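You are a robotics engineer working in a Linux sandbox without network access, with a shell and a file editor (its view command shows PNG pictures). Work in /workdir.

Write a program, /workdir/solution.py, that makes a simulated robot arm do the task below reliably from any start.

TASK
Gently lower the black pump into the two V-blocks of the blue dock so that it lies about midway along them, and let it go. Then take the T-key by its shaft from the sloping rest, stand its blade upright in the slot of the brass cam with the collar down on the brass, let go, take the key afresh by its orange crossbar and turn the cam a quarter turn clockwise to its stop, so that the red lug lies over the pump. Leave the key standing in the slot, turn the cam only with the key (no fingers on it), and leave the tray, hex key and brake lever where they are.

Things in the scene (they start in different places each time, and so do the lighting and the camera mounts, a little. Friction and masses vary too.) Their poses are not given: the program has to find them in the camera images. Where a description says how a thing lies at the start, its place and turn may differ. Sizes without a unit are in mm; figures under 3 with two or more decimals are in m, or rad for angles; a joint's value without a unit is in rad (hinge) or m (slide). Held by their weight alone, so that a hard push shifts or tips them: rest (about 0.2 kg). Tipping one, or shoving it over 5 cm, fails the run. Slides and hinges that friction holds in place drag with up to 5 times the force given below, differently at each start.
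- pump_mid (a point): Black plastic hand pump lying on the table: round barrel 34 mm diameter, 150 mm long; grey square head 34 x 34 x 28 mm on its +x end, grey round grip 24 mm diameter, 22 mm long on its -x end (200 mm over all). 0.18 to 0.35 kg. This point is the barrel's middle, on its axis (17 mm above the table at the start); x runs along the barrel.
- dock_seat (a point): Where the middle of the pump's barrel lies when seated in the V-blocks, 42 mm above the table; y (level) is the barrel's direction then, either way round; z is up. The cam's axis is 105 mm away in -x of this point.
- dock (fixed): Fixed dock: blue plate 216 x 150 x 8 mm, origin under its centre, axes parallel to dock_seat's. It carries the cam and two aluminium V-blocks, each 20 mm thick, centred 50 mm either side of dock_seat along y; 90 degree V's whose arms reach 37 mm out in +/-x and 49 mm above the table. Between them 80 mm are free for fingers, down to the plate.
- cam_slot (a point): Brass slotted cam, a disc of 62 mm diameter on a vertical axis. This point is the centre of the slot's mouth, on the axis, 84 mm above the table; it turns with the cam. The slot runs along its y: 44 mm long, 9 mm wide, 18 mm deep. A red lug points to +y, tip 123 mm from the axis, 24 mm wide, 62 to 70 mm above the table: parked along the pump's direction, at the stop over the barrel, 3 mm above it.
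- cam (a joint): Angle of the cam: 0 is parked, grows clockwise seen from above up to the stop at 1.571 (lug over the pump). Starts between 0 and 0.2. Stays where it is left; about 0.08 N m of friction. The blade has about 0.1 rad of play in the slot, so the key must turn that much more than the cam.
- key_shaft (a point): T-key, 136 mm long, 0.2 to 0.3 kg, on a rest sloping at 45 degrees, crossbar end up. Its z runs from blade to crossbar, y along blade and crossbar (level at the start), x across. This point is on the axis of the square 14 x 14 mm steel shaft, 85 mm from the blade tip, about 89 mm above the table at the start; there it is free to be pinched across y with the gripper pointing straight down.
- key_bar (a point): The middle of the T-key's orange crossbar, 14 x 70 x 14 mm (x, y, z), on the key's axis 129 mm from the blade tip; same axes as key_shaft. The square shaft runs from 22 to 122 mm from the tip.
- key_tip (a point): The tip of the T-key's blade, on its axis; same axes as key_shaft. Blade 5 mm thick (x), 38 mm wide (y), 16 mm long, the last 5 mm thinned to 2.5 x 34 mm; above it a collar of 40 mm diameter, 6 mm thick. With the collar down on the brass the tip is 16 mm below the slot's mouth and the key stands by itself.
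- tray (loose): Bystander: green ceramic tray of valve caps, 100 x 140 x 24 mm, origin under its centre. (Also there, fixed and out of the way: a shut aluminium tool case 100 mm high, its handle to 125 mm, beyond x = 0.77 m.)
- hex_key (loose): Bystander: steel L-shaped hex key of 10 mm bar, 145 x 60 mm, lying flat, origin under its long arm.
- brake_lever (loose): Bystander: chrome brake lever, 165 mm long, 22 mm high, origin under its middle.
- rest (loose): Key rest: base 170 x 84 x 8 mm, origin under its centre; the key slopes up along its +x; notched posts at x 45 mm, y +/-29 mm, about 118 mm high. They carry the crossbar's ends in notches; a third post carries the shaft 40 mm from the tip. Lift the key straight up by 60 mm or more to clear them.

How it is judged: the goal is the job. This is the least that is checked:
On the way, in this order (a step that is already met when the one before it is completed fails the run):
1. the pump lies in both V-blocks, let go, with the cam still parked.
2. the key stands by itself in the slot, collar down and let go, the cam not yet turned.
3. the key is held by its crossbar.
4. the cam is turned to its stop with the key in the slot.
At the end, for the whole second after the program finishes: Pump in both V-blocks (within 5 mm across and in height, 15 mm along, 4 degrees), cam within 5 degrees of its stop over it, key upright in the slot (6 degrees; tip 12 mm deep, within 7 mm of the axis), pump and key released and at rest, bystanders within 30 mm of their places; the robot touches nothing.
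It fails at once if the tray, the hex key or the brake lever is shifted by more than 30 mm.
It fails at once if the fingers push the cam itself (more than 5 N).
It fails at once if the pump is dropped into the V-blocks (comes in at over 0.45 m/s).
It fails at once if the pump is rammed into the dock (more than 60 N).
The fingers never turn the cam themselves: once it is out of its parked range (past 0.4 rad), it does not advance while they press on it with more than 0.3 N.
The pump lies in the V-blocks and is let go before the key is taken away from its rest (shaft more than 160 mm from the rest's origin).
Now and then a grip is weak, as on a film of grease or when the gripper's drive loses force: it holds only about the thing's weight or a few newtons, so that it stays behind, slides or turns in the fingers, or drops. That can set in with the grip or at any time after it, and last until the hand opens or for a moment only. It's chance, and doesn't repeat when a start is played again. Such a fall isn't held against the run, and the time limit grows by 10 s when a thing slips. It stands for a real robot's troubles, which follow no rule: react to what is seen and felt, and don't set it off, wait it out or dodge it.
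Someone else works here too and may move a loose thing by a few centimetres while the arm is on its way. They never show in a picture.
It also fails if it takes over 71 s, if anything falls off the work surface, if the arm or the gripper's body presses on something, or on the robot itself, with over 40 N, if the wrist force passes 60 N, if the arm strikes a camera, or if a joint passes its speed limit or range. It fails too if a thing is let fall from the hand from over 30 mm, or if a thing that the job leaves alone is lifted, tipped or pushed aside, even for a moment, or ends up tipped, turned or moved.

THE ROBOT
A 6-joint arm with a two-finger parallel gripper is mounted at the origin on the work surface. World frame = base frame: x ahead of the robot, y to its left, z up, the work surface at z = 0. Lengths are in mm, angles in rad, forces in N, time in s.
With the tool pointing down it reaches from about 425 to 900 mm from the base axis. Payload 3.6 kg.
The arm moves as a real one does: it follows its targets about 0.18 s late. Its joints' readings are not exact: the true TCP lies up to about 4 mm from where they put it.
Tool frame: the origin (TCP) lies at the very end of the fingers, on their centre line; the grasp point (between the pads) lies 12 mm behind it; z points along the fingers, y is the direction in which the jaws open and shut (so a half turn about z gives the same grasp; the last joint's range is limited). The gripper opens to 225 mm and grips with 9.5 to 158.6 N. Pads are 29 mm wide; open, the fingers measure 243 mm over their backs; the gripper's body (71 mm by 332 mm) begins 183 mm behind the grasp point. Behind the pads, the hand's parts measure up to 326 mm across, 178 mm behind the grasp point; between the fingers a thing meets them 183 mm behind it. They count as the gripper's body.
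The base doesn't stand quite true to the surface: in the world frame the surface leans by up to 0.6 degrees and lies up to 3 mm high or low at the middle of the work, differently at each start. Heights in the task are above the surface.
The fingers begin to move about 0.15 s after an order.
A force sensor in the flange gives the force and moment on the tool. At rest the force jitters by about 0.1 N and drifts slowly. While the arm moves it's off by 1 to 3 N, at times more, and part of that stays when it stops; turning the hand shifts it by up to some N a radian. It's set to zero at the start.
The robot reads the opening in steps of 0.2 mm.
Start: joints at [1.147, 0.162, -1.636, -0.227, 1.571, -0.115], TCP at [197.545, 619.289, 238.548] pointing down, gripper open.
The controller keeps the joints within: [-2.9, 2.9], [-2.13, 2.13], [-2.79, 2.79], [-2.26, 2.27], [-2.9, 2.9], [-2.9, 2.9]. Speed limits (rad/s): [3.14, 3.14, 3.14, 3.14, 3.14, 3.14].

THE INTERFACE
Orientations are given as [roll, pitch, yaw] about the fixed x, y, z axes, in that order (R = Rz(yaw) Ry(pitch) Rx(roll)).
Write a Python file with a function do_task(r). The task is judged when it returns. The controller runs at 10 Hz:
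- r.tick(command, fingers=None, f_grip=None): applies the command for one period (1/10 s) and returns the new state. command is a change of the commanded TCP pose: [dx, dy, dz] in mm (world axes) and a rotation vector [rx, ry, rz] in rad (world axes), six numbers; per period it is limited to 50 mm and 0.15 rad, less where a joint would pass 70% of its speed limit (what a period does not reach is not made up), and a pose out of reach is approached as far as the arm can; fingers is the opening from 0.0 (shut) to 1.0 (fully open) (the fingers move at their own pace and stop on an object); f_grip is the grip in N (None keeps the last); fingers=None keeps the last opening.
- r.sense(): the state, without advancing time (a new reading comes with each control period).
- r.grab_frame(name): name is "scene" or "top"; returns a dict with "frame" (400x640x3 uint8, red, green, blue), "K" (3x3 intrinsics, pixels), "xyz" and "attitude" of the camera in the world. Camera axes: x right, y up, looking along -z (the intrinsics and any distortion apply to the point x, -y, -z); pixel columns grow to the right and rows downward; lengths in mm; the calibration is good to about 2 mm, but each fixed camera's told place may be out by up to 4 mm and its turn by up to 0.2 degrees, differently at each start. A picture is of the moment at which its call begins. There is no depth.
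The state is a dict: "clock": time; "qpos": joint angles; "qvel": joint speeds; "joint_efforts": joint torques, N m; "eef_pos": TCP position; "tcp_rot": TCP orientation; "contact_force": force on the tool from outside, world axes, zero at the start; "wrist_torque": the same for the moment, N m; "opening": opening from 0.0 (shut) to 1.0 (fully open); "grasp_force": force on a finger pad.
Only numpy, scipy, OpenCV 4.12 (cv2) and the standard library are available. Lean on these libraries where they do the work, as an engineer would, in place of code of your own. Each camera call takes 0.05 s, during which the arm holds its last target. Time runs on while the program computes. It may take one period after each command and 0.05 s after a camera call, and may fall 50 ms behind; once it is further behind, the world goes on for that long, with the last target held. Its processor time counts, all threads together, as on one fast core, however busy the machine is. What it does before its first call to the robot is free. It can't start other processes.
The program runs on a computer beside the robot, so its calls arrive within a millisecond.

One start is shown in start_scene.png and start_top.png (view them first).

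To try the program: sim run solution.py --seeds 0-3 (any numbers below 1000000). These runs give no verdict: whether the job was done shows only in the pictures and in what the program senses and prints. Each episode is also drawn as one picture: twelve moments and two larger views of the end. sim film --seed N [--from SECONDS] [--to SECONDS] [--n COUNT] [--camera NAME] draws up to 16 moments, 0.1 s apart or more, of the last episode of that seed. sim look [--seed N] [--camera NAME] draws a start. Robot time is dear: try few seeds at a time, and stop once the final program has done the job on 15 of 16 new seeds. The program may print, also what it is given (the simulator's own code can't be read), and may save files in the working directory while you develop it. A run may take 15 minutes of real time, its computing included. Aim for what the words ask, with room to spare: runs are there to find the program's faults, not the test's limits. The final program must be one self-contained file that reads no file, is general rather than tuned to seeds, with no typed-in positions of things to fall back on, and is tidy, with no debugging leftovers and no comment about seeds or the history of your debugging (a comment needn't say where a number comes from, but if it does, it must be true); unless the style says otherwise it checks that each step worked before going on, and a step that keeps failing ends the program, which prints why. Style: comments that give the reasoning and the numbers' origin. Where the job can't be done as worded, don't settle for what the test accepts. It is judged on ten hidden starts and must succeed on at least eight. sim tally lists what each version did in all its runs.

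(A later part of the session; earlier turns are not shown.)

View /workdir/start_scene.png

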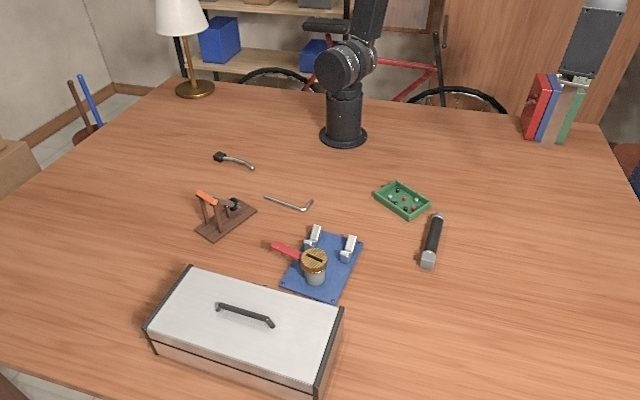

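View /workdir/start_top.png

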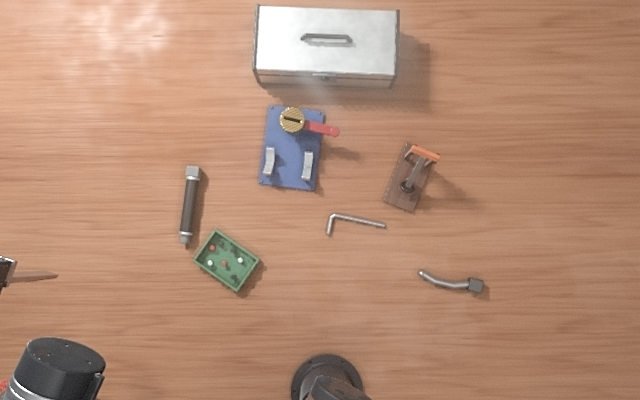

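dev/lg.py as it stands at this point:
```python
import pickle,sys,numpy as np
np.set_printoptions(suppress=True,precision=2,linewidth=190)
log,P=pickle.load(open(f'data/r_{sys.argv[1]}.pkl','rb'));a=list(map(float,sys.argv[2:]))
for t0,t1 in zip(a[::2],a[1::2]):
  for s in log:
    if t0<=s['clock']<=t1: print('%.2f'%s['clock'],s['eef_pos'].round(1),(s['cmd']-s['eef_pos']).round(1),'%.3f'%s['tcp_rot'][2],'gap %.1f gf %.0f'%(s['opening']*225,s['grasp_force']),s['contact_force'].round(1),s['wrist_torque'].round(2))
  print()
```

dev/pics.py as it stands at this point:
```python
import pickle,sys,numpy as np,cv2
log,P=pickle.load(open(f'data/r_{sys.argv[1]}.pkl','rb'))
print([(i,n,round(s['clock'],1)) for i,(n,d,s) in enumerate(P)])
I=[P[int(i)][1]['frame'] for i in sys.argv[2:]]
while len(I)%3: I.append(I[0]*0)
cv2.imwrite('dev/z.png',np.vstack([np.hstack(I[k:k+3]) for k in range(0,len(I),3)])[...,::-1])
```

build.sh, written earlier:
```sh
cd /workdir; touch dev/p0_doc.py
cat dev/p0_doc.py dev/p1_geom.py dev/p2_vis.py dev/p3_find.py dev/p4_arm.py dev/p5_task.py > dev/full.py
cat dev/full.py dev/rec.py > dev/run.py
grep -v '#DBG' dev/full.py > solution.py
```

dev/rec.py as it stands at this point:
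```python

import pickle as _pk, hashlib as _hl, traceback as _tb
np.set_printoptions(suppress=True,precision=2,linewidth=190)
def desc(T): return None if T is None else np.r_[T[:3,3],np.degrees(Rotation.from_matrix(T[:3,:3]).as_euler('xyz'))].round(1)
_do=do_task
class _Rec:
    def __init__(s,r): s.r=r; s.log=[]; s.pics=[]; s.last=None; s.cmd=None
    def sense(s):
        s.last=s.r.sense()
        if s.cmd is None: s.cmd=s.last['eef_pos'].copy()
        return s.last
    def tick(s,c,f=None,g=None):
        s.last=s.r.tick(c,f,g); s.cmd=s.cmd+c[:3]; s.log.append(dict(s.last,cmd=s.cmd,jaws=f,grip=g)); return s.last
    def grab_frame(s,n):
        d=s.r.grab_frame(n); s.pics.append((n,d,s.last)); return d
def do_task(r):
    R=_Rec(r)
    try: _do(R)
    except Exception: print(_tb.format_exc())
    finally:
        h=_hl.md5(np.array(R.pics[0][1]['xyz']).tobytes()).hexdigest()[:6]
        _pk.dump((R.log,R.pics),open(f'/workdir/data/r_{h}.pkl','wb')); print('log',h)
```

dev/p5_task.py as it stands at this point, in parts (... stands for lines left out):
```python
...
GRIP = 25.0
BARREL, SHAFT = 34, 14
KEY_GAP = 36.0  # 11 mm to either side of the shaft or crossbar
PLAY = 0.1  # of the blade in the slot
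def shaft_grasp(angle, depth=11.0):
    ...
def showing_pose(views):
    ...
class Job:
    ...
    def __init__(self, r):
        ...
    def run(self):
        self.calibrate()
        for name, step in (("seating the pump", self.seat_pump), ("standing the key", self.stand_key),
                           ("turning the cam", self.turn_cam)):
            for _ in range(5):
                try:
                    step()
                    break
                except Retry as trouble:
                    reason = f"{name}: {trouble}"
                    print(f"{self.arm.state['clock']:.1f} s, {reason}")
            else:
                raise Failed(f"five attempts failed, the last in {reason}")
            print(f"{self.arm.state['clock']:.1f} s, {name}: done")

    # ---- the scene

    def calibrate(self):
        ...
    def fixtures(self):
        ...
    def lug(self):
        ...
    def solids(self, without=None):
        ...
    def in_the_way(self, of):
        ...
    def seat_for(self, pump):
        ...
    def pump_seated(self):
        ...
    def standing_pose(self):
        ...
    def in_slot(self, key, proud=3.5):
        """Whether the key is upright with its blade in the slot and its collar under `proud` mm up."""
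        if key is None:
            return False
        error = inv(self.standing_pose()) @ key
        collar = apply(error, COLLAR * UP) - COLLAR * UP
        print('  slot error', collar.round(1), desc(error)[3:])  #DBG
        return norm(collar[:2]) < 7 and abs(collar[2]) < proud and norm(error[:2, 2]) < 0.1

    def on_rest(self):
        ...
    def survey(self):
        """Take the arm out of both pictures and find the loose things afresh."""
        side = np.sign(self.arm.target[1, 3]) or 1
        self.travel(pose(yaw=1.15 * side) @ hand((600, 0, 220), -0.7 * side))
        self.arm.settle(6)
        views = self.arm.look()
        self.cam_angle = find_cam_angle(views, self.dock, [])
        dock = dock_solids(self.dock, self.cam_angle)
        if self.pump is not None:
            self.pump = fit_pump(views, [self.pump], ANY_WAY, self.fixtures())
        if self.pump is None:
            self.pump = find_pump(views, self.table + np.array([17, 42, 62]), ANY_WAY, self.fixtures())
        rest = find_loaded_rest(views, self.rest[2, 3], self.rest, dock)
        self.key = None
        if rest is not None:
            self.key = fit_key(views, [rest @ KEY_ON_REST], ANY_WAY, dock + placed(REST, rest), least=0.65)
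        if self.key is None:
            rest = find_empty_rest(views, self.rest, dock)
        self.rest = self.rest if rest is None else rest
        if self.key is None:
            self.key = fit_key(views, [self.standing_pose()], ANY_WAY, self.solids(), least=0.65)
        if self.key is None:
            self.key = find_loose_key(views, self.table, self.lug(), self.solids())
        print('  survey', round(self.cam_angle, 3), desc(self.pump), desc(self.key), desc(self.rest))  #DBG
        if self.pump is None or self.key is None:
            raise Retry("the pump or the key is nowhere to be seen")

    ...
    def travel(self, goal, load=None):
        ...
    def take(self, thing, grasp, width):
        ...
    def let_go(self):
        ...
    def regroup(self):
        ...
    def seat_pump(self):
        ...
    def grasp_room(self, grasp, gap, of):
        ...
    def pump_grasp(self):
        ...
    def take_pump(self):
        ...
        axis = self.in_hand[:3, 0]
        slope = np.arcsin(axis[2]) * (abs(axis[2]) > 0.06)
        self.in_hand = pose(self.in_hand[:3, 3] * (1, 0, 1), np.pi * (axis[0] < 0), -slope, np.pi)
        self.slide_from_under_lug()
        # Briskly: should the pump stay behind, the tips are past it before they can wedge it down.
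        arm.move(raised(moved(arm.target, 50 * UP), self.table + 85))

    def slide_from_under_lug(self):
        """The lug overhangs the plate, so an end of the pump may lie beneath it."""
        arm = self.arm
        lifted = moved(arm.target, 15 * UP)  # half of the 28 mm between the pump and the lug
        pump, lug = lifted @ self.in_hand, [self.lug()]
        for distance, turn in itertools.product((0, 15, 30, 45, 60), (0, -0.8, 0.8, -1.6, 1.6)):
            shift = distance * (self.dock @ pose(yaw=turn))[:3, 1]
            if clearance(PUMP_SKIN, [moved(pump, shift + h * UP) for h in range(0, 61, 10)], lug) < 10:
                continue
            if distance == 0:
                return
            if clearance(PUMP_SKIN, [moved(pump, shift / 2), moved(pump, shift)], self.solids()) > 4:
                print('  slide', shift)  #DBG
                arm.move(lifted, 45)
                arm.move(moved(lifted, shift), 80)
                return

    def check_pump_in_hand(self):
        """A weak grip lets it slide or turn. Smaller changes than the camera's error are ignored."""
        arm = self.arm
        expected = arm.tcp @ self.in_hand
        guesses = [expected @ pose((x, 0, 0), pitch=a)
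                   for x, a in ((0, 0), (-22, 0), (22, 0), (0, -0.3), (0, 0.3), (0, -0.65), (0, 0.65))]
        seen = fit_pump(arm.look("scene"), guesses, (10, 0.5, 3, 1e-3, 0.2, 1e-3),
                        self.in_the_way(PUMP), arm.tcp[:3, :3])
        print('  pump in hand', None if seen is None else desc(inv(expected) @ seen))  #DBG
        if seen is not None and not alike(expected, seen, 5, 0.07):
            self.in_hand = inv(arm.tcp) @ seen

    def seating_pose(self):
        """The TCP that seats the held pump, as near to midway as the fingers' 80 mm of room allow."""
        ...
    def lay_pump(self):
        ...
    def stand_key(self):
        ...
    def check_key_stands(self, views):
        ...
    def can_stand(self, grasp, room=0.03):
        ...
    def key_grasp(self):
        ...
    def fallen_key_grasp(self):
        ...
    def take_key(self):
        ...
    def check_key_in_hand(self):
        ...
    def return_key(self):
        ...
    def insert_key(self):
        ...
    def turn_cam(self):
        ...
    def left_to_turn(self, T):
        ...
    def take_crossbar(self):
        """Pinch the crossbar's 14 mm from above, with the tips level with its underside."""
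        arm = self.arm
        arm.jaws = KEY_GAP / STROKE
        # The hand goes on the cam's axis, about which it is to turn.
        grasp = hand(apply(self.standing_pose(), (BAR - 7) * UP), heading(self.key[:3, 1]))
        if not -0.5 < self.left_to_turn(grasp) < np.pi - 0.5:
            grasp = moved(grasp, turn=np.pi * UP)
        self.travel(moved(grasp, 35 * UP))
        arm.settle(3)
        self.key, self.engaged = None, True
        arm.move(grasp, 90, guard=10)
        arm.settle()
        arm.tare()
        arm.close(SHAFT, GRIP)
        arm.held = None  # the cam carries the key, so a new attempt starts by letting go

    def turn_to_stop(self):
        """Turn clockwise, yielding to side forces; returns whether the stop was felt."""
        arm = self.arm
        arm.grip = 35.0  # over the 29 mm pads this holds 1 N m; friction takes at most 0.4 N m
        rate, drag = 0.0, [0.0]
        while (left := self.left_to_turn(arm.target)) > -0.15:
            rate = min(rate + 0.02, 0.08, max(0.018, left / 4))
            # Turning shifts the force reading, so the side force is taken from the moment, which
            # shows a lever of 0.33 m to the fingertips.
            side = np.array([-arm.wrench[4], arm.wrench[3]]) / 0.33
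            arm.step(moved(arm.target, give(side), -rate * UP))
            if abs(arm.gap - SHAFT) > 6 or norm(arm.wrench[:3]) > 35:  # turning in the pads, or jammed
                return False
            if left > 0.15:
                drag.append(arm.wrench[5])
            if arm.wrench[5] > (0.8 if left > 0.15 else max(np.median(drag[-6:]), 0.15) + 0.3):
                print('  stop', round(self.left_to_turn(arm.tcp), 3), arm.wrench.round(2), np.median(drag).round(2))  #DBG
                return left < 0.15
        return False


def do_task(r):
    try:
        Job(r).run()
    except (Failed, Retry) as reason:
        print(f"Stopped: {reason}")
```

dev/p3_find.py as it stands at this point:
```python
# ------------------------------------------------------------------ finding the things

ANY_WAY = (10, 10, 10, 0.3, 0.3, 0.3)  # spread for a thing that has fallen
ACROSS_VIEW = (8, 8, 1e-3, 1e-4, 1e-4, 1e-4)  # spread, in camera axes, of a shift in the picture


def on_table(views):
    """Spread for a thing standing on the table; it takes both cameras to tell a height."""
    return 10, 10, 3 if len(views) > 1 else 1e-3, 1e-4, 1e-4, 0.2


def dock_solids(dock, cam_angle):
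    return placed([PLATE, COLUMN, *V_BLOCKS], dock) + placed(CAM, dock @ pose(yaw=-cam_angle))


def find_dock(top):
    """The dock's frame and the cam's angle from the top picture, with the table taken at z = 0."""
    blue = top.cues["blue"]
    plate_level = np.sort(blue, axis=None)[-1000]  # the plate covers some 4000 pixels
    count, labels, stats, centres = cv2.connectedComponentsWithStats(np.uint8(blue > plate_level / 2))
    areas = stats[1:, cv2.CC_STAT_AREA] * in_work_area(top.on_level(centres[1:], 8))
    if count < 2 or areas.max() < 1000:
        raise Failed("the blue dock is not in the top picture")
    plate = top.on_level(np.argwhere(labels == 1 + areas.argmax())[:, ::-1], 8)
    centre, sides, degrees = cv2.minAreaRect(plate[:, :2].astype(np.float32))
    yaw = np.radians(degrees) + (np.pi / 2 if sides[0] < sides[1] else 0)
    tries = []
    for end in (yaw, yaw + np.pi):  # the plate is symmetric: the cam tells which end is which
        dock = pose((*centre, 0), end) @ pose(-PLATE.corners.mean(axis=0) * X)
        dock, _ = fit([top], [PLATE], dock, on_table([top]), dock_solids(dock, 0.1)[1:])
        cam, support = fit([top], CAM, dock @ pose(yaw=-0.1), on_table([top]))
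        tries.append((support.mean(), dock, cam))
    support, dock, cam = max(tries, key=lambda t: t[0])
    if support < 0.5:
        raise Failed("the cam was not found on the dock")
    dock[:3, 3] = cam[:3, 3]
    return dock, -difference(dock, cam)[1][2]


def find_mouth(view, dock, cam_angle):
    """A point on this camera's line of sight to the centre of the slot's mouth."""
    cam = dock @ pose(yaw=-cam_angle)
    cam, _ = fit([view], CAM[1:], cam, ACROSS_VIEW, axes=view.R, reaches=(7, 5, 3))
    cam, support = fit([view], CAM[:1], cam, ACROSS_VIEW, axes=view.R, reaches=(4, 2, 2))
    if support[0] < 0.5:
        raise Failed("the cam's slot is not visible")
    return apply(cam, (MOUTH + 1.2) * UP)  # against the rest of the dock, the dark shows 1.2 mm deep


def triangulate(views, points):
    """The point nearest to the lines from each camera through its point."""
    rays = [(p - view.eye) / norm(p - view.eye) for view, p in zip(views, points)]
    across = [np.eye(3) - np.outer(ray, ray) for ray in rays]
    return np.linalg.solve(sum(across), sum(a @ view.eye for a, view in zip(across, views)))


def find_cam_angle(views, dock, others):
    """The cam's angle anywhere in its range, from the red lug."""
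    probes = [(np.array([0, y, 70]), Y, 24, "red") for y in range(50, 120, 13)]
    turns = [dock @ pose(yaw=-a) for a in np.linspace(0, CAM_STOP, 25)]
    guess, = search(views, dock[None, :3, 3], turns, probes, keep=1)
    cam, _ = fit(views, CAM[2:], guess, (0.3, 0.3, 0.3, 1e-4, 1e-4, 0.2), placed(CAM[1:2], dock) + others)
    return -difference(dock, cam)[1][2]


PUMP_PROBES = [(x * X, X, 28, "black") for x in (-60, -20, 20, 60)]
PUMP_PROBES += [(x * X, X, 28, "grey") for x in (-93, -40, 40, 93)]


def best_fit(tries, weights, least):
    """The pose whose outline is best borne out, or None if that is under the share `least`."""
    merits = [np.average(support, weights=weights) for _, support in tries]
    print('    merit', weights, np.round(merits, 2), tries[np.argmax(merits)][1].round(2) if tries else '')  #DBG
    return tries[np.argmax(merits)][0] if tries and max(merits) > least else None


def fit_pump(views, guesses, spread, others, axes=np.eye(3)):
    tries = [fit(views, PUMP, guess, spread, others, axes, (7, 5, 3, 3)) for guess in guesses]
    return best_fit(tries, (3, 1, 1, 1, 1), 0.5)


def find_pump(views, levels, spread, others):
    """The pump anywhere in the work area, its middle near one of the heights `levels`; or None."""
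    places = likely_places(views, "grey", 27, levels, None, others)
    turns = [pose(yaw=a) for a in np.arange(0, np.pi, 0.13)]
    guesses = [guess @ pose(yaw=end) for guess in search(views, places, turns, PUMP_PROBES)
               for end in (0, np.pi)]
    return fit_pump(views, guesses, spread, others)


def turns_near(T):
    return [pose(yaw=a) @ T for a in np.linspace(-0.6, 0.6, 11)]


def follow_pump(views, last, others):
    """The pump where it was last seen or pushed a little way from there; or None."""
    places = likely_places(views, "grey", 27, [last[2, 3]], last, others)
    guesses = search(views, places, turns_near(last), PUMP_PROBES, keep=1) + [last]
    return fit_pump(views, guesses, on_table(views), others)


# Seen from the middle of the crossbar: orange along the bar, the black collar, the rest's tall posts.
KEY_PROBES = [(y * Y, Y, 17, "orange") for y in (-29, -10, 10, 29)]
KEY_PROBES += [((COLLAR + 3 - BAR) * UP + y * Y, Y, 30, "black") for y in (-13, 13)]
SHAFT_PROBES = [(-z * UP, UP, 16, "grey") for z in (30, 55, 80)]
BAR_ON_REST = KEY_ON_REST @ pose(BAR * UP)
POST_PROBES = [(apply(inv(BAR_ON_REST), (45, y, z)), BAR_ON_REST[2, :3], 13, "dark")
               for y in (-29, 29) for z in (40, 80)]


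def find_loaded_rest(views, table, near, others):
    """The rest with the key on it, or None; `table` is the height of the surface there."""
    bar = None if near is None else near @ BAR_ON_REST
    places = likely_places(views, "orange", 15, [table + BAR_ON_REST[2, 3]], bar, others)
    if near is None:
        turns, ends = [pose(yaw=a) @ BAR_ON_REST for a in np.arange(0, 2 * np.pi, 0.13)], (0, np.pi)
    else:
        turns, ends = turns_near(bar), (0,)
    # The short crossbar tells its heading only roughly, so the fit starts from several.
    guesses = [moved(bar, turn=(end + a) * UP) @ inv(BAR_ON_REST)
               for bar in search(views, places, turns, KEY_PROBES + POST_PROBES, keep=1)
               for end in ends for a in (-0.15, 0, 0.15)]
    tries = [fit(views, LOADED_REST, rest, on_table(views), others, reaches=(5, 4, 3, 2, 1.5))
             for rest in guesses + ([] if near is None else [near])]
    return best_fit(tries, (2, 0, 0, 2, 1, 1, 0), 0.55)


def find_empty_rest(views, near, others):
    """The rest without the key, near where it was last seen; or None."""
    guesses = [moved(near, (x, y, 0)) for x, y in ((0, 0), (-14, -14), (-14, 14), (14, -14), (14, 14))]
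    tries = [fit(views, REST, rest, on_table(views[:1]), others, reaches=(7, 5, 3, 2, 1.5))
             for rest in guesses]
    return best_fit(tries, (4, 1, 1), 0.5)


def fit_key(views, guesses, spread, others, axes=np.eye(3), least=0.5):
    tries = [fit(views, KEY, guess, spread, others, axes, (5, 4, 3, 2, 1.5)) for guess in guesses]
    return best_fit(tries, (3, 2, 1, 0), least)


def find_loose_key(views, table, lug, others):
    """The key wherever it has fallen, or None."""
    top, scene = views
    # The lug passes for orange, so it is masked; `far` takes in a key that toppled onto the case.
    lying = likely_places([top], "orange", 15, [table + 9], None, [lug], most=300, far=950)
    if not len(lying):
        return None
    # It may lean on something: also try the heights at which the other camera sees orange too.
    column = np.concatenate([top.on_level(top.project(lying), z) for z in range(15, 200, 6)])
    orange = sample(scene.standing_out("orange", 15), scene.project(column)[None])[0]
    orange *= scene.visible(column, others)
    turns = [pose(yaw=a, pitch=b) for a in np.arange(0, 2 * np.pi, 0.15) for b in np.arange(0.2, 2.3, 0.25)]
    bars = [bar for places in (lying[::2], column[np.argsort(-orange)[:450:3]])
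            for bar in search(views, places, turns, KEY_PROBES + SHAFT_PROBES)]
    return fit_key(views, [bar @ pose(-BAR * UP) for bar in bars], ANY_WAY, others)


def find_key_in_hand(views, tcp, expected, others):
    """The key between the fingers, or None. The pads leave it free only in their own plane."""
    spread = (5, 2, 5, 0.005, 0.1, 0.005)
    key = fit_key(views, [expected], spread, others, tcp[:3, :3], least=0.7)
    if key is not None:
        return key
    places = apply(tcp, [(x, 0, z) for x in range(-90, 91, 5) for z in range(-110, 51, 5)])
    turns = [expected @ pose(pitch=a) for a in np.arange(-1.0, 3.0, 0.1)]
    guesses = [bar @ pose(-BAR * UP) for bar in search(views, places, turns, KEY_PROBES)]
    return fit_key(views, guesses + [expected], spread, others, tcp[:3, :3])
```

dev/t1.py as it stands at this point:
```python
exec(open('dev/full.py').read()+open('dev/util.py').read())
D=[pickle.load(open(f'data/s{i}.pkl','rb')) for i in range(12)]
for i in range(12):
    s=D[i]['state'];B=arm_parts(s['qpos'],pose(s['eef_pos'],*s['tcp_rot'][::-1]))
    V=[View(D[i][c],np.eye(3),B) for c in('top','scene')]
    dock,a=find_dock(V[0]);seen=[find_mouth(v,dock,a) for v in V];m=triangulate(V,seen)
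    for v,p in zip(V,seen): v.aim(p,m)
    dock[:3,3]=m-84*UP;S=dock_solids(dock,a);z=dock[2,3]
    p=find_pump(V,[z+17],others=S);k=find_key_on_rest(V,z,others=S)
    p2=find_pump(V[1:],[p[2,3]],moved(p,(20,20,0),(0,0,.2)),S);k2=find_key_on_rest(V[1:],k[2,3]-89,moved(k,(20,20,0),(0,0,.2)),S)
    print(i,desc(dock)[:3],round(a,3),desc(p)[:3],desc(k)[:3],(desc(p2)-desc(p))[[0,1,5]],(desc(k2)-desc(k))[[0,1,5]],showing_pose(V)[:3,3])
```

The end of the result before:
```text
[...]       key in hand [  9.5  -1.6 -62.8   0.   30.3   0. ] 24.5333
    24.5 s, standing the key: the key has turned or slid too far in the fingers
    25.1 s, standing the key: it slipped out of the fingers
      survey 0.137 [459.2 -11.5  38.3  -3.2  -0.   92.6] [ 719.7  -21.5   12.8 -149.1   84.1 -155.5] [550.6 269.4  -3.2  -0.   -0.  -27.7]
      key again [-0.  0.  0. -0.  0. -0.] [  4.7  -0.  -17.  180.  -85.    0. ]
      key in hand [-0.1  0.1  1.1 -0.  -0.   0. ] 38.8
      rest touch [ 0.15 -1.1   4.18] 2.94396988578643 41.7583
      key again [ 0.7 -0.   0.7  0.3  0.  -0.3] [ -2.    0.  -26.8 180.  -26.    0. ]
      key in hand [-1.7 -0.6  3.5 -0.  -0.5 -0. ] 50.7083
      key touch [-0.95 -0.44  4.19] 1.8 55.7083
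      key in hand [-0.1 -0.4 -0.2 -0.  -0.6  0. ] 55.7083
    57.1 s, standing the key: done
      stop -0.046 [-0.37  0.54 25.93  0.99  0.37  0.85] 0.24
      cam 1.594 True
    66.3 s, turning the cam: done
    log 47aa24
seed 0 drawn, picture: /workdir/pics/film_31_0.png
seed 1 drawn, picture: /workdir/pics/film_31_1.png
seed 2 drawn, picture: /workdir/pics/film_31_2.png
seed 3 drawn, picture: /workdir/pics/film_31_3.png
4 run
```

```bash
cd /workdir; sed -n '/^seed 2: /,/^seed 3/p' dev/out.txt | grep 'merit (3, 1'; cat > dev/pk.py <<'E'
import pickle,sys,numpy as np
for h in sys.argv[1:]:
    log,P=pickle.load(open(f'data/r_{h}.pkl','rb'))
    print(h,[(round(s['clock'],1),int(np.linalg.norm(s['contact_force']))) for s in log if np.linalg.norm(s['contact_force'])>15])
E
python3 dev/pk.py 6d4816 47aa24; python3 dev/lg.py 47aa24 61.2 65.2 | awk 'NR%2'| cut -c1-120; python3 dev/lg.py 6d4816 66.2 70.2 73 75.5| awk 'NR%2'| cut -c1-120; python3 dev/pics.py 65dcec 6 7 8
```

View /workdir/dev/z.png

```text
        merit (3, 1, 1, 1, 1) [0.92 0.72 0.58 0.52] [0.99 0.77 0.93 0.81 1.  ]
        merit (3, 1, 1, 1, 1) [0.9 0.9] [0.99 0.72 1.   0.73 0.92]
        merit (3, 1, 1, 1, 1) [0.89 0.89] [0.99 0.7  0.94 0.73 0.92]
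        merit (3, 1, 1, 1, 1) [0.52 0.49 0.39 0.46] [0.58 0.07 0.74 0.42 0.67]
        merit (3, 1, 1, 1, 1) [0.48 0.52] [0.6  0.17 0.61 0.38 0.67]
        merit (3, 1, 1, 1, 1) [0.43 0.46] [0.49 0.19 0.5  0.38 0.67]
        merit (3, 1, 1, 1, 1) [0.48 0.48 0.44 0.48] [0.67 0.01 0.61 0.29 0.43]
        merit (3, 1, 1, 1, 1) [0.49 0.49 0.39 0.45] [0.62 0.01 0.68 0.35 0.57]
        merit (3, 1, 1, 1, 1) [0.53 0.46 0.43 0.48] [0.65 0.   0.79 0.43 0.54]
        merit (3, 1, 1, 1, 1) [0.51 0.53] [0.74 0.12 0.61 0.38 0.39]
        merit (3, 1, 1, 1, 1) [0.46 0.41] [0.54 0.12 0.6  0.44 0.4 ]
6d4816 [(12.6, 15), (12.7, 15), (68.7, 15), (68.8, 19), (68.9, 22), (69.0, 24), (69.1, 28), (69.2, 31), (69.3, 35), (69.4, 38), (69.5, 39), (69.6, 39), (74.7, 15), (74.8, 16), (74.9, 17)]
47aa24 [(63.1, 16), (63.2, 17), (63.3, 19), (63.4, 21), (63.5, 23), (63.6, 26), (63.7, 27), (63.8, 31), (63.9, 33), (64.0, 32), (64.1, 30), (64.2, 30), (64.3, 28), (64.4, 27), (64.5, 27), (64.6, 26), (64.7, 26), (64.8, 26), (64.9, 27)]
61.26 [563.5  -7.3 188.3] [-0.2 -0.3 -0.6] 1.522 gap 21.4 gf 0 [-0.4 -0.1  0.1] [ 0.01 -0.02 -0.  ]
61.46 [563.5  -7.3 188.3] [-0.2 -0.3 -0.6] 1.522 gap 13.9 gf 25 [-0.2  0.2  0.1] [-0.   -0.1   0.01]
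61.66 [563.5  -7.3 188.3] [-0.2 -0.3 -0.6] 1.517 gap 13.9 gf 35 [-0.4  0.7  0.7] [ 0.12 -0.04  0.02]
61.86 [563.5  -7.3 188.3] [-0.2 -0.3 -0.6] 1.441 gap 13.9 gf 35 [-0.1  0.7 -0.1] [ 0.21 -0.01  0.02]
62.06 [563.5  -7.3 188.3] [-0.1 -0.3 -0.6] 1.304 gap 13.9 gf 35 [ 0.3 -0.5 -1. ] [ 0.08 -0.21  0.27]
62.26 [563.5  -7.3 188.3] [-0.1 -0.3 -0.6] 1.147 gap 13.9 gf 35 [-0.1  0.1 -0.1] [0.19 0.21 0.25]
62.46 [563.5  -7.3 188.3] [-0.2 -0.3 -0.6] 0.988 gap 13.9 gf 35 [-1.2  1.   2. ] [0.39 0.59 0.26]
62.66 [563.7  -7.3 188.3] [-0.4 -0.3 -0.6] 0.828 gap 13.9 gf 35 [-2.9  0.3  7.1] [0.63 1.51 0.26]
62.86 [563.7  -7.3 188.3] [-0.7 -0.3 -0.6] 0.668 gap 13.9 gf 35 [-4.5  0.9 10.9] [0.92 1.98 0.27]
63.06 [563.8  -7.2 188.3] [-1.1 -0.2 -0.6] 0.508 gap 13.9 gf 35 [-6.1  1.6 15.2] [1.27 2.54 0.26]
63.26 [563.8  -7.  188.3] [-1.6 -0.4 -0.5] 0.348 gap 13.9 gf 35 [-5.6  0.5 19.1] [1.05 2.7  0.26]
63.46 [563.9  -6.8 188.2] [-2.1 -0.4 -0.5] 0.199 gap 13.9 gf 35 [-6.1  0.5 22.8] [0.87 2.56 0.25]
63.66 [564.   -6.8 188.2] [-2.7 -0.4 -0.4] 0.096 gap 13.9 gf 35 [-6.9  0.3 27.1] [0.9  2.8  0.23]
63.86 [564.   -6.8 188.1] [-3.3 -0.3 -0.4] 0.035 gap 13.9 gf 35 [-7.7  0.3 32.6] [0.98 2.96 0.22]
64.06 [563.7  -6.7 188.1] [-3.5 -0.3 -0.4] -0.006 gap 13.9 gf 35 [-5.2 -0.  30.3] [0.99 2.15 0.23]
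64.26 [563.2  -6.7 188.1] [-3.3 -0.3 -0.4] -0.043 gap 13.9 gf 35 [-3.   0.4 28.3] [0.99 1.22 0.24]
64.46 [563.   -6.6 188.1] [-3.2 -0.3 -0.3] -0.078 gap 13.9 gf 35 [-1.2  0.8 27.1] [1.09 0.55 0.52]
64.66 [562.9  -6.6 188. ] [-3.1 -0.3 -0.3] -0.109 gap 14.1 gf 36 [-0.5  0.4 26.6] [0.97 0.31 1.05]
64.86 [562.9  -6.6 188.1] [-3.1 -0.3 -0.3] -0.083 gap 13.9 gf 35 [-1.   0.7 27.1] [1.13 0.34 0.51]
65.06 [560.6  -6.8 185.7] [-0.8 -0.1  2.1] -0.061 gap 28.4 gf 0 [-0.1 -2.1 -0.1] [-0.02  0.02 -0.  ]

66.28 [707.4 -23.8 216. ] [ -3.2   0.1 -16.2] 1.718 gap 35.9 gf 0 [0.9 3.1 1.5] [ 0.04 -0.   -0.03]
66.48 [705.3 -23.6 199.5] [ -1.   -0.2 -11.5] 1.718 gap 35.9 gf 0 [ 1.5  1.7 -0. ] [ 0.04 -0.01 -0.01]
66.68 [704.5 -23.5 189.3] [-0.3 -0.3 -3.1] 1.718 gap 35.9 gf 0 [1.6 1.9 0.1] [ 0.04 -0.01 -0.02]
66.88 [704.5 -23.5 187.2] [-0.3 -0.3 -1. ] 1.718 gap 35.9 gf 0 [1.7 2.  0.5] [ 0.03 -0.01 -0.02]
67.08 [704.5 -23.5 186.9] [-0.2 -0.3 -0.7] 1.718 gap 33.0 gf 0 [1.8 1.7 0.6] [ 0.02 -0.03 -0.03]
67.28 [704.4 -23.5 186.9] [-0.2 -0.3 -0.6] 1.718 gap 13.9 gf 25 [1.2 2.1 1.5] [-0.11  0.15 -0.01]
67.48 [704.4 -23.5 186.9] [-0.2 -0.2 -0.6] 1.718 gap 13.9 gf 35 [1.2 1.7 1.5] [-0.13  0.11 -0.02]
67.68 [704.4 -23.5 186.9] [-0.2 -0.2 -0.6] 1.683 gap 13.9 gf 35 [1.2 1.6 1.1] [-0.11  0.06 -0.01]
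67.88 [704.5 -23.5 186.9] [-0.3 -0.3 -0.7] 1.574 gap 13.9 gf 35 [ 1.6  0.9 -1.3] [-0.06 -0.02  0.22]
68.08 [704.4 -23.5 186.8] [-0.2 -0.3 -0.6] 1.423 gap 13.9 gf 35 [0.5 0.1 3.7] [-0.22  0.3   0.24]
68.28 [704.4 -23.5 186.8] [-0.2 -0.2 -0.5] 1.264 gap 13.9 gf 35 [-0.4 -0.4  2.4] [-0.23  0.69  0.23]
68.48 [704.5 -23.6 186.7] [-0.3 -0.1 -0.5] 1.104 gap 13.9 gf 35 [-4.2  0.4  7.3] [0.27 1.74 0.24]
68.68 [704.5 -23.6 186.7] [-0.7 -0.1 -0.5] 0.944 gap 13.9 gf 35 [-7.8  0.  12.9] [0.49 2.7  0.25]
68.88 [704.7 -23.6 186.8] [-1.4 -0.1 -0.5] 0.784 gap 13.9 gf 35 [-10.3   0.7  19.7] [0.87 3.1  0.25]
69.08 [705.  -23.6 186.7] [-2.3 -0.1 -0.5] 0.624 gap 13.9 gf 35 [-10.9   1.6  25.9] [1.12 3.19 0.26]
69.28 [705.2 -23.6 186.7] [-3.2  0.1 -0.4] 0.467 gap 13.9 gf 35 [-12.7   2.4  33.1] [1.35 3.48 0.24]
69.48 [705.4 -23.4 186.6] [-3.3 -0.2 -0.4] 0.392 gap 13.9 gf 35 [-13.4   2.3  37.1] [1.16 3.45 0.21]
69.68 [704.2 -23.2 185.2] [-2.1 -0.3  1.1] 0.411 gap 16.8 gf 0 [-6.3  0.2 -0.7] [0.09 0.25 0.  ]
69.88 [702.9 -23.1 183.7] [-0.9 -0.5  2.5] 0.421 gap 35.1 gf 0 [-4.3 -0.8  0.6] [ 0.04  0.02 -0.03]
70.08 [701.7 -22.9 185.3] [ 0.4 -0.7  8.5] 0.423 gap 35.9 gf 0 [-3.7 -1.1  0.7] [ 0.02 -0.04 -0.01]

73.13 [704.4 -23.5 186.8] [-0.1 -0.2 -0.6] 0.444 gap 13.9 gf 25 [-4.9  0.2 -0.1] [0.43 0.22 0.02]
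73.33 [704.4 -23.5 186.8] [-0.1 -0.2 -0.6] 0.444 gap 13.9 gf 35 [-4.6  0.1 -0.2] [0.46 0.29 0.01]
73.53 [704.4 -23.4 186.8] [-0.2 -0.4 -0.6] 0.409 gap 13.9 gf 35 [-5.9  1.4  2.5] [1.09 0.59 0.08]
73.73 [704.4 -23.2 186.9] [-0.2 -0.4 -0.6] 0.328 gap 13.9 gf 35 [-7.1  1.2  4.5] [1.08 0.93 0.22]
73.93 [704.4 -23.2 186.9] [-0.3 -0.3 -0.6] 0.263 gap 13.9 gf 35 [-8.1  1.9  5.4] [1.1  1.13 0.2 ]
74.13 [704.4 -23.2 186.9] [-0.4 -0.2 -0.6] 0.220 gap 13.9 gf 35 [-8.3  2.   6. ] [1.11 1.26 0.21]
74.33 [704.4 -23.2 186.9] [-0.6 -0.1 -0.6] 0.183 gap 13.9 gf 35 [-8.4  2.1  6.7] [1.15 1.35 0.21]
74.53 [704.5 -23.2 186.9] [-0.8  0.  -0.6] 0.147 gap 13.9 gf 35 [-9.2  2.2 10.5] [1.16 1.6  0.33]
74.73 [704.7 -23.3 186.9] [-1.1  0.1 -0.6] 0.117 gap 14.1 gf 36 [-9.6  1.3 12.4] [0.68 1.44 0.95]
74.93 [704.7 -23.2 186.9] [-1.1  0.1 -0.6] 0.143 gap 13.9 gf 35 [-10.2   2.8  14.2] [1.18 1.95 0.34]
75.13 [703.9 -23.2 185.9] [-0.3  0.   0.3] 0.166 gap 28.4 gf 0 [-5.3 -0.1  0.5] [ 0.09  0.04 -0.01]
75.33 [703.9 -23.2 185.9] [-0.3  0.1  2.8] 0.172 gap 35.9 gf 0 [-5.6 -0.5  0.7] [ 0.02  0.04 -0.01]

[(0, 'top', 0.0), (1, 'scene', 0.0), (2, 'top', 2.9), (3, 'scene', 2.9), (4, 'scene', 5.7), (5, 'scene', 6.2), (6, 'top', 14.8), (7, 'scene', 14.8), (8, 'scene', 18.4), (9, 'scene', 18.6), (10, 'top', 20.7), (11, 'scene', 20.7), (12, 'top', 20.7), (13, 'scene', 20.7), (14, 'top', 20.7), (15, 'scene', 20.7), (16, 'scene', 23.8), (17, 'scene', 24.4)]
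```

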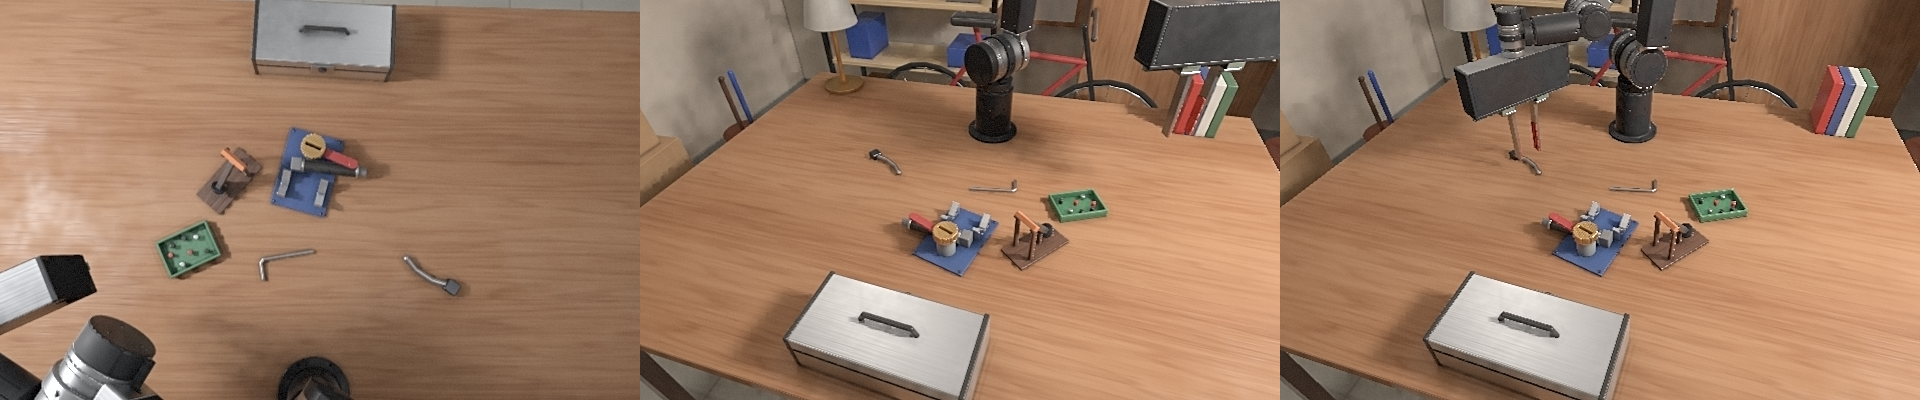

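```bash
cd /workdir; cp data/r_65dcec.pkl data/pumpgap.pkl; cat > dev/ed.py <<'E'
def edit(f,*pairs):
    s=open(f).read()
    for a,b in pairs:
        assert a in s,(f,a); s=s.replace(a,b)
    open(f,'w').write(s)
E
python3 - <<'E'
exec(open('dev/ed.py').read())
s=open('dev/p5_task.py').read()
a=s.index("    def turn_to_stop");b=s.index("def do_task")
s=s[:a]+'''    def turn_to_stop(self):
        """Turn clockwise, slowing towards the stop; returns whether the stop was felt."""
        arm = self.arm
        rate, drag, regrips = 0.0, [0.0], 0
        while (left := self.left_to_turn(arm.target)) > -0.15:
            rate = min(rate + 0.02, 0.08, max(0.018, left / 4))
            arm.step(moved(arm.target, turn=-rate * UP))
            if abs(arm.gap - SHAFT) > 6 or norm(arm.wrench[:3]) > 35:  # turning in the pads, or jammed
                return False
            # Near the end, 0.3 N m over the running friction is the stop; earlier, twice the
            # greatest friction is an obstacle.
            near_end = left < 0.15
            if arm.wrench[5] > (max(np.median(drag), 0.2) + 0.3 if near_end else 0.8):
                print('  stop', round(self.left_to_turn(arm.tcp), 3), arm.wrench.round(2), np.median(drag).round(2))  #DBG
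                return near_end
            if not near_end:
                drag.append(arm.wrench[5])
            if arm.wrench[2] > 12 and regrips < 3:
                # With the hand a little off the axis the key tilts in the pads and its collar
                # binds on the brass. Easing the fingers for a moment lets it right itself.
                print('  regrip', round(left, 2), arm.wrench.round(1))  #DBG
                arm.open(SHAFT + 8)
                self.pinch_crossbar()
                rate, regrips = 0.0, regrips + 1
        return False


'''+s[b:]
open('dev/p5_task.py','w').write(s)
edit('dev/p5_task.py',('''        arm.tare()
        arm.close(SHAFT, GRIP)
        arm.held = None  # the cam carries the key, so a new attempt starts by letting go
''','''        self.pinch_crossbar()

    def pinch_crossbar(self):
        self.arm.tare()
        self.arm.close(SHAFT, 35.0)  # over the 29 mm pads this holds 1 N m; friction takes 0.4 at most
        self.arm.held = None  # the cam carries the key, so a new attempt starts by letting go
'''),("self.table + np.array([17, 42, 62]), ANY_WAY, self.fixtures())","self.table + np.array([20, 42, 62]), ANY_WAY, self.fixtures())"))
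edit('dev/p3_find.py',('''def fit_pump(views, guesses, spread, others, axes=np.eye(3)):''','''def fit_pump(views, guesses, spread, others, axes=np.eye(3), least=0.5):'''),("(3, 1, 1, 1, 1), 0.5)","(3, 1, 1, 1, 1), least)"),
('''    places = likely_places(views, "grey", 27, levels, None, others)
    turns = [pose(yaw=a) for a in np.arange(0, np.pi, 0.13)]
    guesses = [guess @ pose(yaw=end) for guess in search(views, places, turns, PUMP_PROBES)
               for end in (0, np.pi)]
    return fit_pump(views, guesses, spread, others)
''','''    turns = [pose(yaw=a) for a in np.arange(0, np.pi, 0.13)]
    # On the wood it shows by its greyness; among the grey parts of the dock, by its blackness.
    for cue, probes, searched in (("grey", PUMP_PROBES, views), ("black", PUMP_PROBES[:4], views[:1])):
        places = likely_places(searched, cue, 27, levels, None, others)
        guesses = [guess @ pose(yaw=end) for guess in search(searched, places, turns, probes)
                   for end in (0, np.pi)]
        # The pump scores 0.8 or more in the open, the brake lever up to 0.53.
        pump = fit_pump(views, guesses, spread, others, least=0.62)
        if pump is not None:
            return pump
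    return None
'''))
E
sh dev/build.sh; cat > dev/replay.py <<'E'
import sys
exec(open('dev/full.py').read()+open('dev/util.py').read())
class Fake:
    def __init__(s,P): s.P=P;s.i=0
    def sense(s): return s.P[s.i][2]
    def tick(s,*a): return s.P[s.i][2]
    def grab_frame(s,n): assert s.P[s.i][0]==n; s.i+=1; return s.P[s.i-1][1]
def load(f):
    log,P=pickle.load(open(f,'rb'));r=Fake(P);j=Job(r);j.calibrate();return r,j
if __name__=='__main__':
  r,j=load('data/pumpgap.pkl');j.travel=lambda *a:None
  for i in(6,10,12):
    r.i=i;j.arm.state=r.sense();j.pump=None
    try: t=time.time();j.survey();print(time.time()-t);print(desc(inv(j.dock)@j.pump));print(j.pump_grasp())
    except Retry as e: print(e)
E
python3 dev/replay.py | cut -c1-150
```

```text
  fingers [(array([ 7.4, -0.4,  0.8]), array([0.  , 0.84, 0.44, 0.87])), (array([-0.4,  1. ,  0.1]), array([0.75, 0.94, 0.  , 0.81]))]
  mouth miss [ 0.13 -0.03]
    merit (3, 1, 1, 1, 1) [0.92 0.72 0.58 0.52] [0.99 0.77 0.93 0.81 1.  ]
    merit (2, 0, 0, 2, 1, 1, 0) [0.85 0.85 0.83 0.45 0.56 0.53] [0.85 0.74 0.45 0.84 0.81 0.91 0.69]
  found [627.   14.1  -3.7  -0.   -0.  166. ] 0.126 [ 664.1 -263.4   10.6   -0.    -0.   105.7] [545.1 236.6  -3.3  -0.   -0.  -39.3]
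    merit (3, 1, 1, 1, 1) [0.46 0.52 0.4  0.48] [0.59 0.73 0.   0.62 0.48]
    merit (3, 1, 1, 1, 1) [0.57 0.37 0.83 0.55] [0.84 0.63 0.94 0.81 0.9 ]
    merit (2, 0, 0, 2, 1, 1, 0) [0.81 0.83 0.85 0.83] [0.85 0.72 0.52 0.83 0.81 0.91 0.79]
    merit (3, 2, 1, 0) [0.85] [0.83 0.84 0.88 0.69]
  survey 0.139 [582.5 -30.8  23.9  21.   -1.7  83.9] [556.1 227.6  86.1   1.3  45.  -37.9] [545.  236.6  -3.5  -0.   -0.  -39.4]
1.1864123344421387
[ 32.3  54.4  27.6  21.   -1.7 -82.1]
(array([[ -0.11,  -0.99,  -0.  , 577.19],
       [ -0.99,   0.11,   0.  , -80.5 ],
       [  0.  ,   0.  ,  -1.  ,  13.45],
       [  0.  ,   0.  ,   0.  ,   1.  ]]), 64)
    merit (3, 1, 1, 1, 1) [0.49 0.49 0.39 0.46] [0.59 0.71 0.   0.53 0.4 ]
    merit (3, 1, 1, 1, 1) [0.55 0.43 0.82 0.54] [0.76 0.66 0.93 0.85 1.  ]
    merit (2, 0, 0, 2, 1, 1, 0) [0.8  0.86 0.85 0.85] [0.83 0.69 0.48 0.9  0.78 0.91 0.78]
    merit (3, 2, 1, 0) [0.86] [0.88 0.81 0.9  0.76]
  survey 0.132 [582.2 -31.1  21.7   7.7  -0.1  84.1] [556.1 227.9  86.2   0.4  44.7 -38.4] [545.  236.7  -3.4  -0.   -0.  -39.2]
1.196664571762085
[ 32.6  54.8  25.4   7.7  -0.1 -81.8]
(array([[ -0.1 ,  -0.99,  -0.  , 577.05],
       [ -0.99,   0.1 ,   0.  , -80.86],
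       [  0.  ,   0.  ,  -1.  ,  12.53],
       [  0.  ,   0.  ,   0.  ,   1.  ]]), 64)
    merit (3, 1, 1, 1, 1) [0.5  0.47 0.41 0.46] [0.57 0.02 0.7  0.45 0.62]
    merit (3, 1, 1, 1, 1) [0.6  0.41 0.82 0.54] [0.77 0.71 0.93 0.8  1.  ]
    merit (2, 0, 0, 2, 1, 1, 0) [0.71 0.86 0.84 0.83] [0.87 0.74 0.49 0.85 0.81 0.9  0.69]
    merit (3, 2, 1, 0) [0.84] [0.87 0.77 0.9  0.69]
  survey 0.122 [582.  -30.8  23.    1.4  -1.   84.5] [556.2 228.   86.2   0.7  44.7 -37.9] [545.  236.6  -3.4  -0.   -0.  -39.3]
1.2332513332366943
[ 32.8  54.5  26.7   1.4  -1.  -81.4]
(array([[ -0.1 ,  -1.  ,  -0.  , 577.23],
       [ -1.  ,   0.1 ,   0.  , -80.59],
       [  0.  ,   0.  ,  -1.  ,  13.12],
       [  0.  ,   0.  ,   0.  ,   1.  ]]), 64)
```

```bash
cd /workdir; python3 - <<'E'
exec(open('dev/ed.py').read())
s=open('dev/p5_task.py').read()
a=s.index("    def slide_from_under_lug");b=s.index("    def check_pump_in_hand")
s=s[:a]+'''    def slide_from_under_lug(self):
        """The lug overhangs the plate: if the pump lies beneath it, draw it out by the shortest way."""
        arm = self.arm
        lifted = moved(arm.target, 12 * UP)  # 20 mm are free even above a pump lying on the plate
        load = apply(self.in_hand, PUMP_SKIN)
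        cam = placed(CAM[1:], self.lug()[1])

        def free_above(shift):
            return clearance(load, [moved(lifted, shift + h * UP) for h in range(0, 61, 10)], cam) > 10

        if free_above(np.zeros(3)):
            return
        points = np.vstack([load, hand_skin(BARREL)])
        least = min(4, clearance(points, [lifted], self.solids()) - 1.5)  # it may be touching already
        ways = [pose(yaw=heading(self.dock[:3, 1]) + a)[:3, 0] for a in (0, -0.8, 0.8, -1.6, 1.6)]
        for distance, way in itertools.product(range(15, 241, 15), ways + [lifted[:3, 0], -lifted[:3, 0]]):
            path = (moved(lifted, d * way) for d in np.arange(distance, 0, -7.5))
            if free_above(distance * way) and clearance(points, path, self.solids()) > least:
                print('  slide', distance * way)  #DBG
                arm.move(lifted, 45)
                arm.move(moved(lifted, distance * way), 90, guard=15)
                return
        self.let_go()
        raise Failed("the pump is trapped under the cam")

'''+s[b:]
open('dev/p5_task.py','w').write(s)
edit('dev/p5_task.py',('''            print(f"{self.arm.state['clock']:.1f} s, {name}: done")
''','''            print(f"{self.arm.state['clock']:.1f} s, {name}: done")
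        off_midway = abs((inv(self.dock) @ self.pump)[1, 3])
        print(f"Finished. As seen: pump {off_midway:.1f} mm from midway, cam at {self.cam_angle:.2f} rad.")
'''))
E
sh dev/build.sh; (cat dev/run.py dev/inject.py; echo "PLAN={'6d4816':(14,38,99,4,3),'65dcec':(34,25,1,4,3),'47aa24':(34,33,1,4,3)}") > dev/inj.py; sim run dev/inj.py --seeds 1-3 > dev/out.txt;  grep -v -e 'slot error' -e fingers.*array -e mouth -e merit dev/out.txt | cut -c1-190
```

```text
seed 1: ran (40.09 s, 0.29 s of it while the program computed)
  peaks (forces smoothed over 0.04 s; joint_speed as a share of its limit): {'wrist_N': 14.87, 'joint_speed': 0.52}
  printed:
      found [ 704.2  -23.7   -3.7   -0.     0.  -164.4] 0.066 [ 630.7 -272.3   13.7   -0.    -0.   -79.5] [635.2 197.8  -3.6  -0.    0.  -30.9]
      seat error [219.7 -32.6 -24.6  -0.   -0.   -5. ]
      pump again [-0.7  0.  -0.   0.   0.  -0.2] 64 [  -0.    0.   -9. -180.    0.    0.]
      pump in hand [-0.2 -0.1  1.5 -0.   0.6 -0. ]
      pump touch [-4.22  1.35  9.01] 0.7 12.5917
      seat error [ 0.4 -1.9  0.   0.  -0.   0.3]
    13.8 s, seating the pump: done
      key again [ 0.1  0.2  0.1 -0.1  0.   0.1] [ -0.7  -0.  -17.  180.  -36.    0. ]
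      key in hand [-1.9 -1.6  0.  -0.1  1.2 -0. ] 21.4917
      key touch [-1.33 -0.56  5.19] 1.1 26.6917
      key in hand [-0.2  0.1 -0.7  0.   0.2 -0. ] 26.6917
    28.1 s, standing the key: done
      regrip 0.5 [-10.2  -0.4  12.    1.2   2.7   0.2]
      stop -0.058 [-4.89  2.02  6.91  0.5   0.92  0.63] 0.25
      cam 1.581 True
      seat error [ 0.5 -1.4  0.   0.   0.   0.1]
    38.7 s, turning the cam: done
    Finished. As seen: pump 0.5 mm from midway, cam at 1.58 rad.
    log 6d4816
seed 2: ran (17.75 s, 1.55 s of it while the program computed)
  peaks (forces smoothed over 0.04 s; joint_speed as a share of its limit): {'wrist_N': 7.35, 'joint_speed': 0.38}; upsets: ['pump was moved 19 mm at 4.9 s']
  printed:
      found [627.   14.1  -3.7  -0.   -0.  166. ] 0.126 [ 664.1 -263.4   10.6   -0.    -0.   105.7] [545.1 236.6  -3.3  -0.   -0.  -39.3]
      seat error [-260.2 -208.3  -27.7   -0.    -0.    29.8]
      pump again [-12.2 -14.1   0.    0.   -0.    0.6] 64 [  -0.    0.   -9.  180.   -0. -180.]
      pump again [-0.1  0.   0.  -0.   0.  -0.3] 64 [  -0.    0.   -9.  180.   -0. -180.]
      INJECT 9.8 [ 600.85 -104.58  114.89]
    10.5 s, seating the pump: it slipped out of the fingers
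      survey 0.104 None [556.2 227.9  86.2   0.8  44.8 -38.1] [545.  236.6  -3.5  -0.   -0.  -39.2]
    14.8 s, seating the pump: the pump or the key is nowhere to be seen
      survey 0.109 None [555.8 227.7  86.4  -0.2  44.7 -40.2] [545.1 236.6  -3.2  -0.   -0.  -39.6]
    14.8 s, seating the pump: the pump or the key is nowhere to be seen
      survey 0.112 None [555.9 227.9  86.    0.5  44.8 -38.9] [545.1 236.6  -3.3  -0.   -0.  -39.3]
    14.8 s, seating the pump: the pump or the key is nowhere to be seen
      survey 0.112 None [556.2 228.2  85.8   0.4  45.  -38.3] [545.1 236.7  -3.5  -0.   -0.  -39.2]
    14.8 s, seating the pump: the pump or the key is nowhere to be seen
    Stopped: five attempts failed, the last in seating the pump: the pump or the key is nowhere to be seen
    log 65dcec
seed 3: ran (41.83 s, 0.62 s of it while the program computed)
  peaks (forces smoothed over 0.04 s; joint_speed as a share of its limit): {'wrist_N': 10.39, 'joint_speed': 0.51}; upsets: ['pump was moved 25 mm at 4.7 s']
  printed:
      found [ 563.3   -7.6   -2.3    0.     0.  -177.1] 0.129 [ 607.2 -262.8   14.3   -0.    -0.    72.7] [550.1 272.2  -3.2  -0.   -0.  -26.9]
      seat error [-257.1 -135.9  -25.4   -0.    -0.   -20.2]
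      pump again [16.8 19.2 -0.   0.   0.   0.2] 64 [  -0.    0.   -9.  180.   -0. -180.]
      pump again [ 0.2 -0.4 -0.   0.  -0.   0.4] 64 [  -0.   -0.   -9. -180.   -0.  180.]
      INJECT 11.1333 [458.79 -12.22  89.47]
      pump in hand None
    11.9 s, seating the pump: it slipped out of the fingers
      survey 0.136 [459.  -16.2  37.7   5.3   0.8  93.2] [562.6 266.   86.7  -0.5  44.4 -27.8] [550.2 272.2  -3.2  -0.   -0.  -26.9]
      seat error [-3.3 -0.4 -2.   5.3  0.8  0.3]
    15.8 s, seating the pump: done
      key again [ 0.4 -1.  -0.8  1.   0.6 -0.6] [ -2.    0.  -26.8 180.  -26.    0. ]
      key in hand [-1.6 -0.8  3.6 -0.1 -0.5 -0. ] 25.325
      key touch [-0.31 -0.13  2.75] 2.0 30.225
      key in hand [-0.3  0.2 -0.3 -0.  -0.4  0. ] 30.225
    31.6 s, standing the key: done
      stop -0.032 [-2.48  0.21  5.91  0.92  1.16  0.64] 0.24
      cam 1.59 True
      seat error [-2.9 -0.4 -2.   5.3  0.8  0.5]
    40.5 s, turning the cam: done
    Finished. As seen: pump 2.9 mm from midway, cam at 1.59 rad.
    log 47aa24
seed 1 drawn, picture: /workdir/pics/film_34_1.png
seed 2 drawn, picture: /workdir/pics/film_34_2.png
seed 3 drawn, picture: /workdir/pics/film_34_3.png
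3 run
```

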